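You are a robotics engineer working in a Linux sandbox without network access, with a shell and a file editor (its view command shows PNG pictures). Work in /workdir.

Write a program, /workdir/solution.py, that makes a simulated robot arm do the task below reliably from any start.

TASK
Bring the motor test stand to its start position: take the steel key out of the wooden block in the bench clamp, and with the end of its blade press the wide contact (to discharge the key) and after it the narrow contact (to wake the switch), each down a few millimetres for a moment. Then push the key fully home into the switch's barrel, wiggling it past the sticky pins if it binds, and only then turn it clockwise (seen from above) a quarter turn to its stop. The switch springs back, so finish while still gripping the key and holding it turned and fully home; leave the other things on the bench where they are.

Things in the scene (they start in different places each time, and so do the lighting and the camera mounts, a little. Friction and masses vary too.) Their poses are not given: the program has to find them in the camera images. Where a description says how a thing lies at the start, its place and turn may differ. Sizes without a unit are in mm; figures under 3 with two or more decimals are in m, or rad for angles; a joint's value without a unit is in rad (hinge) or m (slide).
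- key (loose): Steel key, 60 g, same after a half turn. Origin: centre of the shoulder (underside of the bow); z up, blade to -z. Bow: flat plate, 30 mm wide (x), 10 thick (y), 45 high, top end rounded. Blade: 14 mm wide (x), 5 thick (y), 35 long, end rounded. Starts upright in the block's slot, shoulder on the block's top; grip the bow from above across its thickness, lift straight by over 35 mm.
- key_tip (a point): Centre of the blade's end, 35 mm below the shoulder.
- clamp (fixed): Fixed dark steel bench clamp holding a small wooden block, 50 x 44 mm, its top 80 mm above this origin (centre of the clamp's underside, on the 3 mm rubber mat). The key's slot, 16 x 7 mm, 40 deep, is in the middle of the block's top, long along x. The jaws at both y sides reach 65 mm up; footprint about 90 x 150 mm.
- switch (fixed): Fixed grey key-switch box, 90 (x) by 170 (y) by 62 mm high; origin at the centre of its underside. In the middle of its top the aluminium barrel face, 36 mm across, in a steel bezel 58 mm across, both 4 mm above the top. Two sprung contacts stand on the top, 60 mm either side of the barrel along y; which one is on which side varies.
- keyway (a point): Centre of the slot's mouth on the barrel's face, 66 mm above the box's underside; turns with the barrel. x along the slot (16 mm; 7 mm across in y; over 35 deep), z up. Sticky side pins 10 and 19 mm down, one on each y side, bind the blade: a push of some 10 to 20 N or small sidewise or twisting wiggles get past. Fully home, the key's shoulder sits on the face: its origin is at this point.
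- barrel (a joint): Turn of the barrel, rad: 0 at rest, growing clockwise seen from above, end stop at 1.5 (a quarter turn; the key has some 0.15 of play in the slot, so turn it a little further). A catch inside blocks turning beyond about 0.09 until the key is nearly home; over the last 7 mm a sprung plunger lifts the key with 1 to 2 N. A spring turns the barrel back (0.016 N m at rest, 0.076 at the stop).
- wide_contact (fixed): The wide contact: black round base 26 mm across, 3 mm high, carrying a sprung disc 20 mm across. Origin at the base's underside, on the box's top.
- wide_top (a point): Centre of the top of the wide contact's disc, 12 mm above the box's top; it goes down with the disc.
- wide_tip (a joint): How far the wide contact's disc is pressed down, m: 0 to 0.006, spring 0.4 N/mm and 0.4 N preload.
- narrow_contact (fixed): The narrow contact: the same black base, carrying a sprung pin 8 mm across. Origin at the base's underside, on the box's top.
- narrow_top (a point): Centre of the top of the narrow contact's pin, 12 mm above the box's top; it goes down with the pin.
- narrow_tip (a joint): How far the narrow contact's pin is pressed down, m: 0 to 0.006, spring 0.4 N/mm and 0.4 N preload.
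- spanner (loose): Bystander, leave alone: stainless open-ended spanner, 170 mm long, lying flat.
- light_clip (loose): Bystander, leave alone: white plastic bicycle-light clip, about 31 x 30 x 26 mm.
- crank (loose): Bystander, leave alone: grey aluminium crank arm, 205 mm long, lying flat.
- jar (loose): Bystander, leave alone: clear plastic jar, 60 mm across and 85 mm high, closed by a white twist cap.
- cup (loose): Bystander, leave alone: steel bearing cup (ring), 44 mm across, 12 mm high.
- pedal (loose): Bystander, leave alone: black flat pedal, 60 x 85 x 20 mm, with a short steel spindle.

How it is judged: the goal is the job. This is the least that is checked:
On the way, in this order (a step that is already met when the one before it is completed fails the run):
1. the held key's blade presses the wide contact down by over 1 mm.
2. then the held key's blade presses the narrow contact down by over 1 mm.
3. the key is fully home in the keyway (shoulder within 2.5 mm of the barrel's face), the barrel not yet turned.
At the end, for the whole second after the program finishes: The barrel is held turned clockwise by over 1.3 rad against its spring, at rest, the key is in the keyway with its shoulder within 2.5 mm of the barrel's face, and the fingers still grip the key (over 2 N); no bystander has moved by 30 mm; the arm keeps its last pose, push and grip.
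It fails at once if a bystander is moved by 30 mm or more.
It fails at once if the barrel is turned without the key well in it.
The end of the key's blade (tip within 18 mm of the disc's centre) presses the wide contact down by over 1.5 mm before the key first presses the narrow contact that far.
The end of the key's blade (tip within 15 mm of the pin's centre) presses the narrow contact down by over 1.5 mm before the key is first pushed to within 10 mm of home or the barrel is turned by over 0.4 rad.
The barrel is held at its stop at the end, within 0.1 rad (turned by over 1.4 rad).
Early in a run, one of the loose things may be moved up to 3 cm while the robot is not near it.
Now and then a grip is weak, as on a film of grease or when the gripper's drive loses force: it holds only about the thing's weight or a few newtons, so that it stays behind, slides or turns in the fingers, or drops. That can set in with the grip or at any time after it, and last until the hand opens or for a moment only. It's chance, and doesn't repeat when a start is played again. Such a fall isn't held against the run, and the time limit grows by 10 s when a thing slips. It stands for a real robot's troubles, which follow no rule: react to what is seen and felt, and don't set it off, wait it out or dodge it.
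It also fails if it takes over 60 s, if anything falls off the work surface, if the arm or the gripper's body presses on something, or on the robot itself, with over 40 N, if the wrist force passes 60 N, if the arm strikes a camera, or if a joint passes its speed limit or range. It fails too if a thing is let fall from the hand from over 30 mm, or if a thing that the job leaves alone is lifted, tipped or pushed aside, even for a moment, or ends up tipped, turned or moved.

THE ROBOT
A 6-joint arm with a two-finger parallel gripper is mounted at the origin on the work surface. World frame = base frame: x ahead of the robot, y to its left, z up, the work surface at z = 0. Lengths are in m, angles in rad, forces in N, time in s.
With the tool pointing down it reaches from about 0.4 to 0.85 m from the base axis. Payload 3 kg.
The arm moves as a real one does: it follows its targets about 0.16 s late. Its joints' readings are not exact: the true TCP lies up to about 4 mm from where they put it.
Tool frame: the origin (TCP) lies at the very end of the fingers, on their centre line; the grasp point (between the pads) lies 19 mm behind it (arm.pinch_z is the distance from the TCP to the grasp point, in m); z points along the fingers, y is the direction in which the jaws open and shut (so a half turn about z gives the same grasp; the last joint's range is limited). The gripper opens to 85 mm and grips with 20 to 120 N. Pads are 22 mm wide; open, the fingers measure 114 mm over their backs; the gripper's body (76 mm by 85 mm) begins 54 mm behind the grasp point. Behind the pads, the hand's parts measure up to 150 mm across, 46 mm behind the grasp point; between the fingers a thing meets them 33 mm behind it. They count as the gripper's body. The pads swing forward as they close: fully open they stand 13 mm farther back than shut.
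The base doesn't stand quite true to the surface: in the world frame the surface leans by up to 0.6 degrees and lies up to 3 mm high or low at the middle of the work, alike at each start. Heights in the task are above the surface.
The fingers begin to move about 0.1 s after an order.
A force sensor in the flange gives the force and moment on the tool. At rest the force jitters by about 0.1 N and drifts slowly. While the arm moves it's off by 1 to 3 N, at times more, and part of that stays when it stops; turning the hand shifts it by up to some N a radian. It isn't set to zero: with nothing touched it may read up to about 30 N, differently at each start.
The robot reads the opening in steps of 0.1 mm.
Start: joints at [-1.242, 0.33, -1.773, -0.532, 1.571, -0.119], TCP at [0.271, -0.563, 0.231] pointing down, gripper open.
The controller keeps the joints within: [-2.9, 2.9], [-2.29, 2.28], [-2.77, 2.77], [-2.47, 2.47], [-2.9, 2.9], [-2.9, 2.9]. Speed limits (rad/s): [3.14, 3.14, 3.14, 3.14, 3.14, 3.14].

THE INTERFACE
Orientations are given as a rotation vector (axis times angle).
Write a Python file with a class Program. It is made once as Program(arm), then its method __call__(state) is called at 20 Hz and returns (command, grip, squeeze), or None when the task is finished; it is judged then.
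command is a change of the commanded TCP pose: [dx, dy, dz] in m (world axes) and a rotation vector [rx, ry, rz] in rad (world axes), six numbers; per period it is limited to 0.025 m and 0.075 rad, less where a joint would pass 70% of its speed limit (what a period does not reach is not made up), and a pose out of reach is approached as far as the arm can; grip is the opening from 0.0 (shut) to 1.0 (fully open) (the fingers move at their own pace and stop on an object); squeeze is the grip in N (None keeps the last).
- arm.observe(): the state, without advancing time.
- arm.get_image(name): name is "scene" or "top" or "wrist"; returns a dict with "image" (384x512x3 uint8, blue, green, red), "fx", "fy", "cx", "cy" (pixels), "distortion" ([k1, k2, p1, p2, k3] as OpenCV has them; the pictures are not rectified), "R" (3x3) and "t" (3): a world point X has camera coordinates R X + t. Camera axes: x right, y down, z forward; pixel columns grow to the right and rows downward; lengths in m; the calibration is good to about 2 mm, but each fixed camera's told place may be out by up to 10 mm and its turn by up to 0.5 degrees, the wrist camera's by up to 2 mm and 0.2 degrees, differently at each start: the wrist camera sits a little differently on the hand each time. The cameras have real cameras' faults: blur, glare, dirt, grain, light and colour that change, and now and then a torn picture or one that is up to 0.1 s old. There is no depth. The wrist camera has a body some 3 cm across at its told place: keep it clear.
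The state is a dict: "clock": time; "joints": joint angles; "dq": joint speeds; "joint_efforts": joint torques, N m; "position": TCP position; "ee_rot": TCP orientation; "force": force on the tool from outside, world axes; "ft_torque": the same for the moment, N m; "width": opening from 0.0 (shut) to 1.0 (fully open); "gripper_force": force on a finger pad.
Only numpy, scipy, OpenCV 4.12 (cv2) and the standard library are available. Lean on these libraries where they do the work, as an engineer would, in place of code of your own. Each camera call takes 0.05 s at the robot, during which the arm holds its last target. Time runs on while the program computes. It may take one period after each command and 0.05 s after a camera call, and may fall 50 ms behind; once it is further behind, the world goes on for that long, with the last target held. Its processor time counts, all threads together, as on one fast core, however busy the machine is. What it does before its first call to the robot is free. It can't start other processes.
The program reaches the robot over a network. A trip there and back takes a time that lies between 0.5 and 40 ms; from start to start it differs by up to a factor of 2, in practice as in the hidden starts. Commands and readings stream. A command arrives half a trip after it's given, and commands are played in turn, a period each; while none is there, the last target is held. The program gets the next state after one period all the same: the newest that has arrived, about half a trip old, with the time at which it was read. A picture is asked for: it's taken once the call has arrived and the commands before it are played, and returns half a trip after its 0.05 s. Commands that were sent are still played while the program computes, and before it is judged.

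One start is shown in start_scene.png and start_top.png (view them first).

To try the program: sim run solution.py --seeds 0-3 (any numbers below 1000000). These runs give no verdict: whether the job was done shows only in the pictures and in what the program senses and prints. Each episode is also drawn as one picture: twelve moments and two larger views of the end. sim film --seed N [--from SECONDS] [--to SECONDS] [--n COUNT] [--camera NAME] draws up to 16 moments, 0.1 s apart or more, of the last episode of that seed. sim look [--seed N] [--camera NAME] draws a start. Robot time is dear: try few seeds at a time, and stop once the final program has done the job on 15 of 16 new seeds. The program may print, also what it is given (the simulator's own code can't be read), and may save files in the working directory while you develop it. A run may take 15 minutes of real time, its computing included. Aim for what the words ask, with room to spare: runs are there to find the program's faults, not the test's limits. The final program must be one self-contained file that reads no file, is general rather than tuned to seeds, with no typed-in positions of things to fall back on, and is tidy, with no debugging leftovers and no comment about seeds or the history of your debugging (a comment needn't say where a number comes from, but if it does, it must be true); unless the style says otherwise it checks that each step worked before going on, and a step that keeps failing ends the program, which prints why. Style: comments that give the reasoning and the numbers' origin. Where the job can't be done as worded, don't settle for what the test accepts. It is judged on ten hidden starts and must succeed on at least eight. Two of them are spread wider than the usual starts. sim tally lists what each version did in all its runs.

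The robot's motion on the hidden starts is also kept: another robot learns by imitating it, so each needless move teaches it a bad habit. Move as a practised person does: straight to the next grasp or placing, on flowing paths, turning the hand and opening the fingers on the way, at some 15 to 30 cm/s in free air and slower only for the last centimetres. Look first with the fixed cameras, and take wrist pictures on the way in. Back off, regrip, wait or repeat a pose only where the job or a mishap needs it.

```bash
cd /workdir; ls -la; sim --help; nproc; python3 -c "import cv2,scipy,numpy;print(cv2.__version__,scipy.__version__,numpy.__version__)"
```

View /workdir/start_scene.png

View /workdir/start_top.png

```text
total 420
drwxr-xr-x  3 agent agent   4096 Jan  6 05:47 .
drwxr-xr-x 23 root  root    4096 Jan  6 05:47 ..
drwxr-xr-x  2 agent agent   4096 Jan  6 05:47 pics
-rw-r--r--  1 agent agent 219740 Jan  1  1970 start_scene.png
-rw-r--r--  1 agent agent 192865 Jan  1  1970 start_top.png
usage: sim [-h] {run,look,film,tally} ...

positional arguments:
  {run,look,film,tally}

options:
  -h, --help            show this help message and exit
4
4.12.0 1.16.1 2.3.5
```

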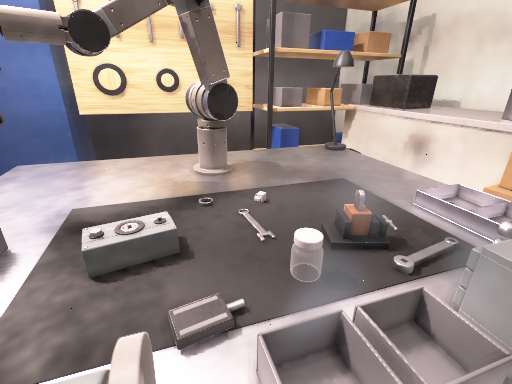

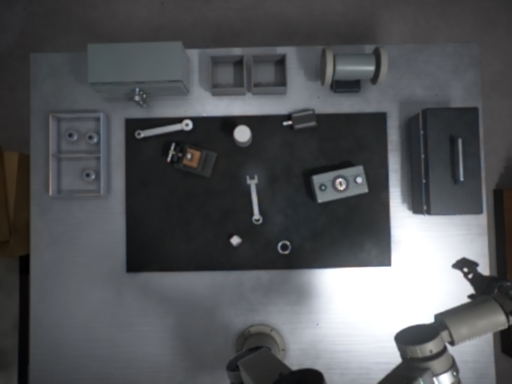

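```bash
cd /workdir; for c in run look film tally; do sim $c --help; done; ls pics; sim tally
```

```text
usage: sim run [-h] [--seeds SEEDS] [--film] program

positional arguments:
  program

options:
  -h, --help     show this help message and exit
  --seeds SEEDS
  --film
usage: sim look [-h] [--seed SEED] [--camera CAMERA]

options:
  -h, --help       show this help message and exit
  --seed SEED
  --camera CAMERA
usage: sim film [-h] [--seed SEED] [--from START] [--to STOP] [--n N]
                [--camera CAMERA]

options:
  -h, --help       show this help message and exit
  --seed SEED
  --from START
  --to STOP
  --n N
  --camera CAMERA
usage: sim tally [-h] [program]

positional arguments:
  program

options:
  -h, --help  show this help message and exit
no runs yet
```

```bash
cd /workdir; mkdir -p dev data; cat > dev/grab.py <<'E'
import numpy as np, cv2, pickle, time, os
class Program:
    def __init__(s, arm):
        s.arm=arm
        print([a for a in dir(arm) if not a.startswith('_')], arm.pinch_z)
    def __call__(s, st):
        d={n:s.arm.get_image(n) for n in ('top','scene','wrist')}
        d['top2']=s.arm.get_image('top')
        d['st']=st
        print(st)
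        for n in ('top','scene','wrist'):
            print(n,{k:v for k,v in d[n].items() if k!='image'}, -np.array(d[n]['R']).T@np.array(d[n]['t']))
        pickle.dump(d,open('/workdir/data/g_%d.pkl'%(time.time()*1000),'wb'))
        return None
E
time sim run dev/grab.py --seeds 0; ls data pics; for s in 1 2 3; do sim look --seed $s --camera top; done
```

```text
seed 0: ran (1.63 s)
  peaks (forces smoothed over 0.04 s; joint_speed as a share of its limit): {'wrist_N': 0.02, 'joint_speed': 0.0}
  printed:
    ['PlanningError', 'get_image', 'observe', 'pinch_z'] 0.0187
    {'clock': 0.0, 'joints': array([-1.24194672,  0.3303714 , -1.77323675, -0.53166252,  1.57080036,
           -0.11906128]), 'dq': array([ 0.00062355, -0.0002026 , -0.00067314, -0.00023542, -0.00065565,
            0.00013751]), 'joint_efforts': array([-1.51313257e-01, -4.91531954e+01,  2.30290855e+01, -5.64216554e+00,
           -2.99978288e-03,  1.41432083e-03]), 'position': array([ 0.27056178, -0.56315264,  0.23075732]), 'ee_rot': array([-2.65870505e+00,  1.67222223e+00,  1.39888971e-03]), 'force': array([  4.43061646,   8.16058803, -13.64633515]), 'ft_torque': array([ 0.25722782, -0.02196409,  0.07176694]), 'gripper_force': 0.0, 'width': 1.0006440281030444}
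    top {'fx': 351.616, 'fy': 351.616, 'cx': 255.5, 'cy': 191.5, 'distortion': array([-0.05,  0.06,  0.  ,  0.  ,  0.  ]), 'R': array([[-0.01019886, -0.99994568, -0.00214996],
           [-0.99800752,  0.01031292, -0.06224656],
           [ 0.06226535,  0.00151083, -0.99805849]]), 't': array([-0.01462424,  0.55711187,  1.18334523])} [ 0.48217127 -0.02215674  1.21569461]
    scene {'fx': 269.36888888888893, 'fy': 269.36888888888893, 'cx': 255.5, 'cy': 191.5, 'distortion': array([ 0.003 , -0.0001,  0.    ,  0.    ,  0.    ]), 'R': array([[ 0.32892263,  0.94428831,  0.01137937],
           [ 0.41061013, -0.13215528, -0.90218308],
           [-0.85041709,  0.30142091, -0.43120321]]), 't': array([-0.1701052 , -0.15665231,  1.14104279])} [ 1.09063677 -0.20400824  0.35262794]
    wrist {'fx': 309.424, 'fy': 309.04, 'cx': 258.62800000000004, 'cy': 194.57999999999998, 'distortion': array([-0.05493,  0.06503,  0.00039,  0.0004 , -0.02088]), 'R': array([[-9.01174268e-01, -4.33456797e-01,  3.78821445e-04],
           [-4.11468991e-01,  8.55734891e-01,  3.13705382e-01],
           [-1.36301901e-01,  2.82547344e-01, -9.49520295e-01]]), 't': array([-9.70011770e-06,  5.52931777e-01,  5.77021670e-01])} [ 0.30615469 -0.63620316  0.37443612]
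1 run
data:
g_1799214465795.pkl

pics:
picture: /workdir/pics/look_1.png
picture: /workdir/pics/look_2.png
picture: /workdir/pics/look_3.png

real	0m5.760s
user	0m0.031s
sys	0m0.008s
```

```bash
cd /workdir; for s in 4 5 6 7 8 9 10 11 12; do sim look --seed $s --camera top; done >/dev/null; python3 -c "
import cv2,numpy as np,pickle,glob
ims=[cv2.imread('pics/look_%d.png'%s) for s in range(1,13)]
print(ims[0].shape)
ims=[cv2.resize(i[60:320,80:440],None,fx=1.4,fy=1.4,interpolation=cv2.INTER_CUBIC) for i in ims]
cv2.imwrite('pics/m.png',np.vstack([np.hstack(ims[i:i+3]) for i in range(0,12,3)]))
d=pickle.load(open(glob.glob('data/g_*')[0],'rb'))
cv2.imwrite('pics/w.png',np.hstack([d['wrist']['image'],d['scene']['image'],d['top']['image']]))
"
```

View /workdir/pics/m.png

View /workdir/pics/w.png

```text
(384, 512, 3)
```

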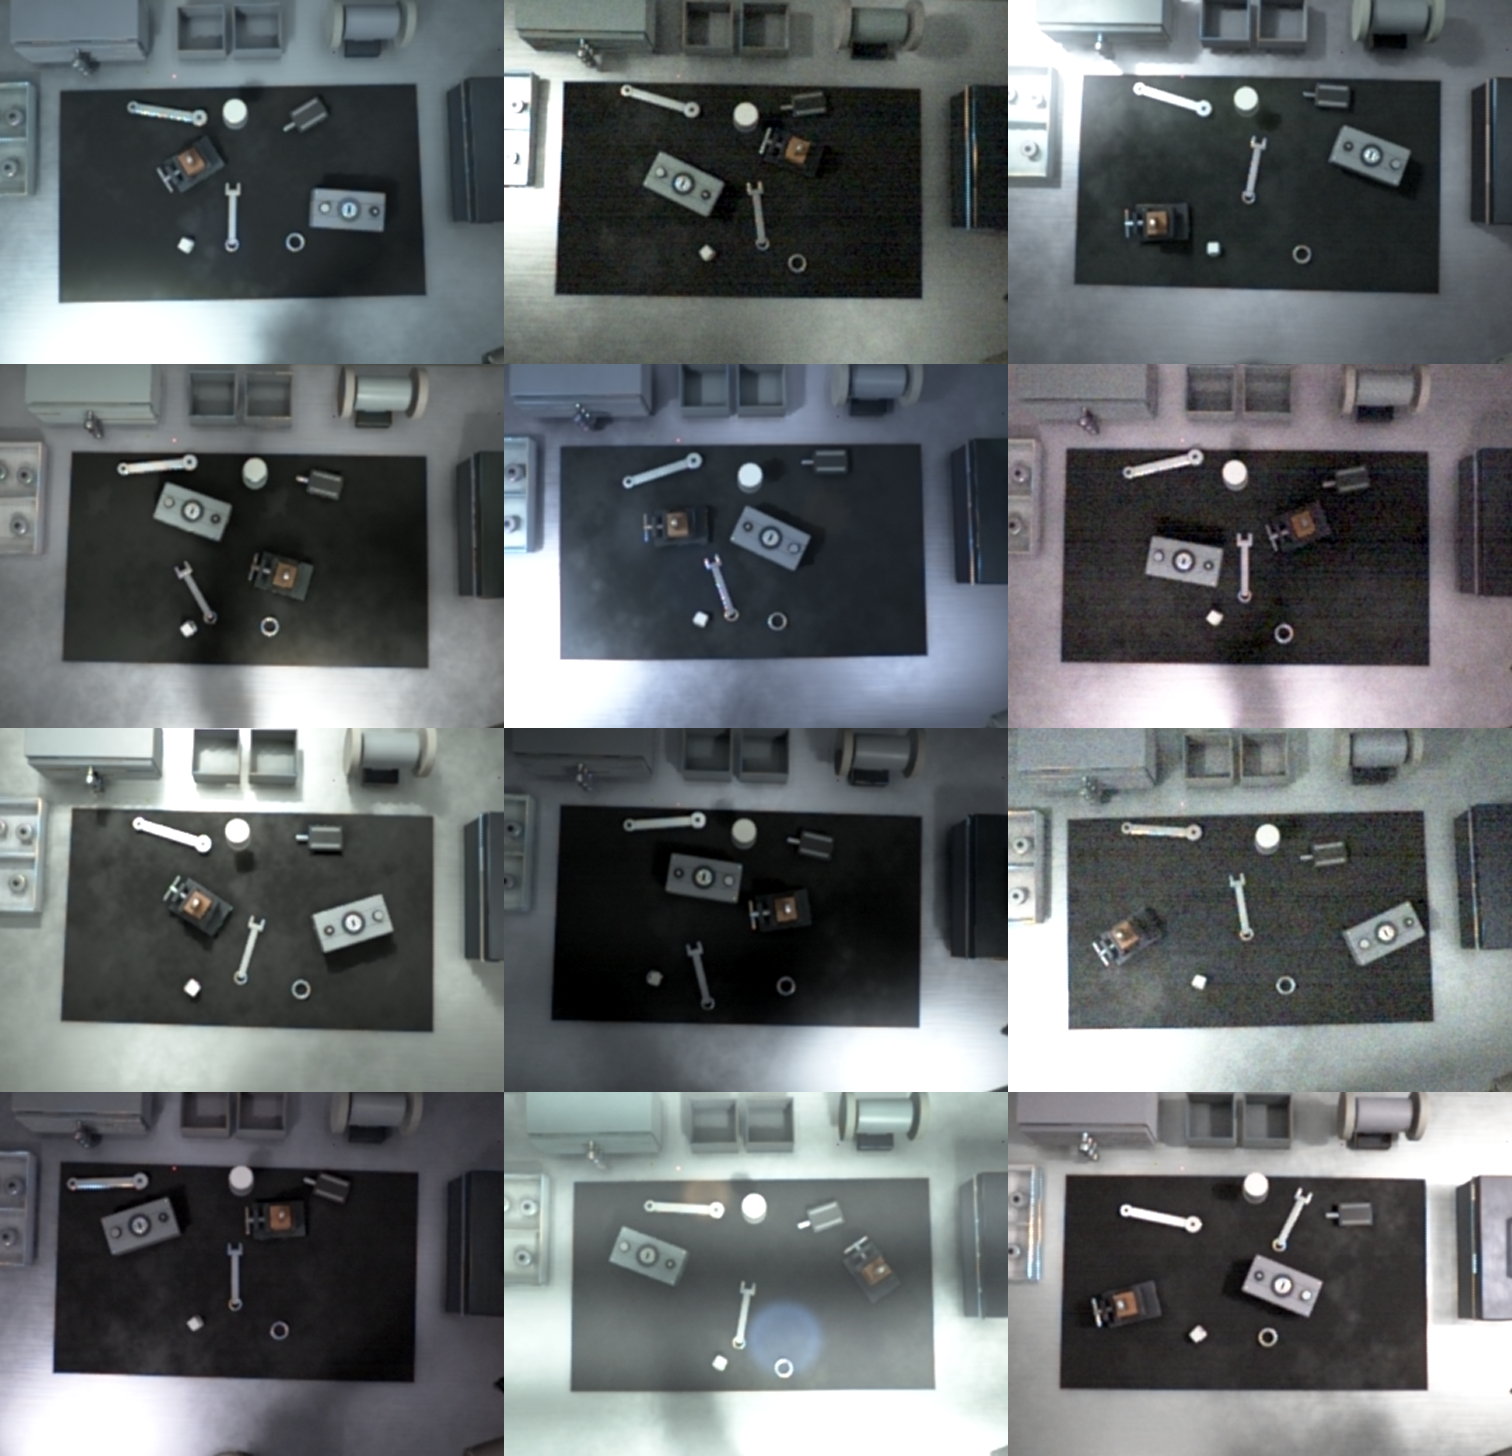

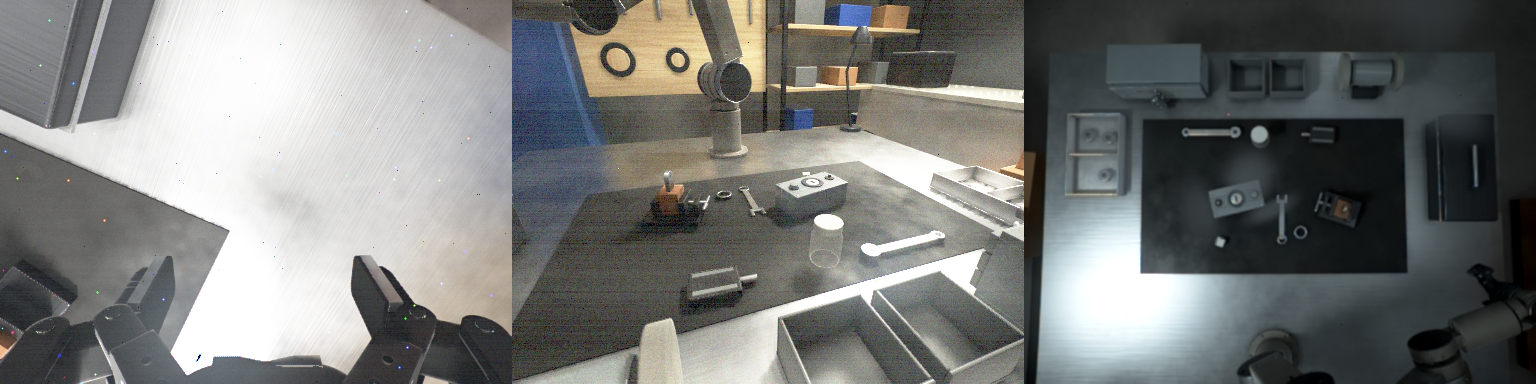

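```bash
cd /workdir; mkdir -p data/top; time (for s in $(seq 0 79); do sim look --seed $s --camera top >/dev/null; mv pics/look_$s.png data/top/$s.png; done); sim look --seed 1 --camera scene; python3 -c "
import cv2,numpy as np
ims=[cv2.imread('data/top/%d.png'%s) for s in range(13,61)]
ims=[cv2.resize(i[95:290,100:420],None,fx=.9,fy=.9,interpolation=cv2.INTER_AREA) for i in ims]
cv2.imwrite('pics/m.png',np.vstack([np.hstack(ims[i:i+6]) for i in range(0,48,6)]))
"
```

View /workdir/pics/m.png

```text
picture: /workdir/pics/look_93.png
mv: cannot stat 'pics/look_0.png': No such file or directory

real	3m16.584s
user	0m2.461s
sys	0m0.597s
```

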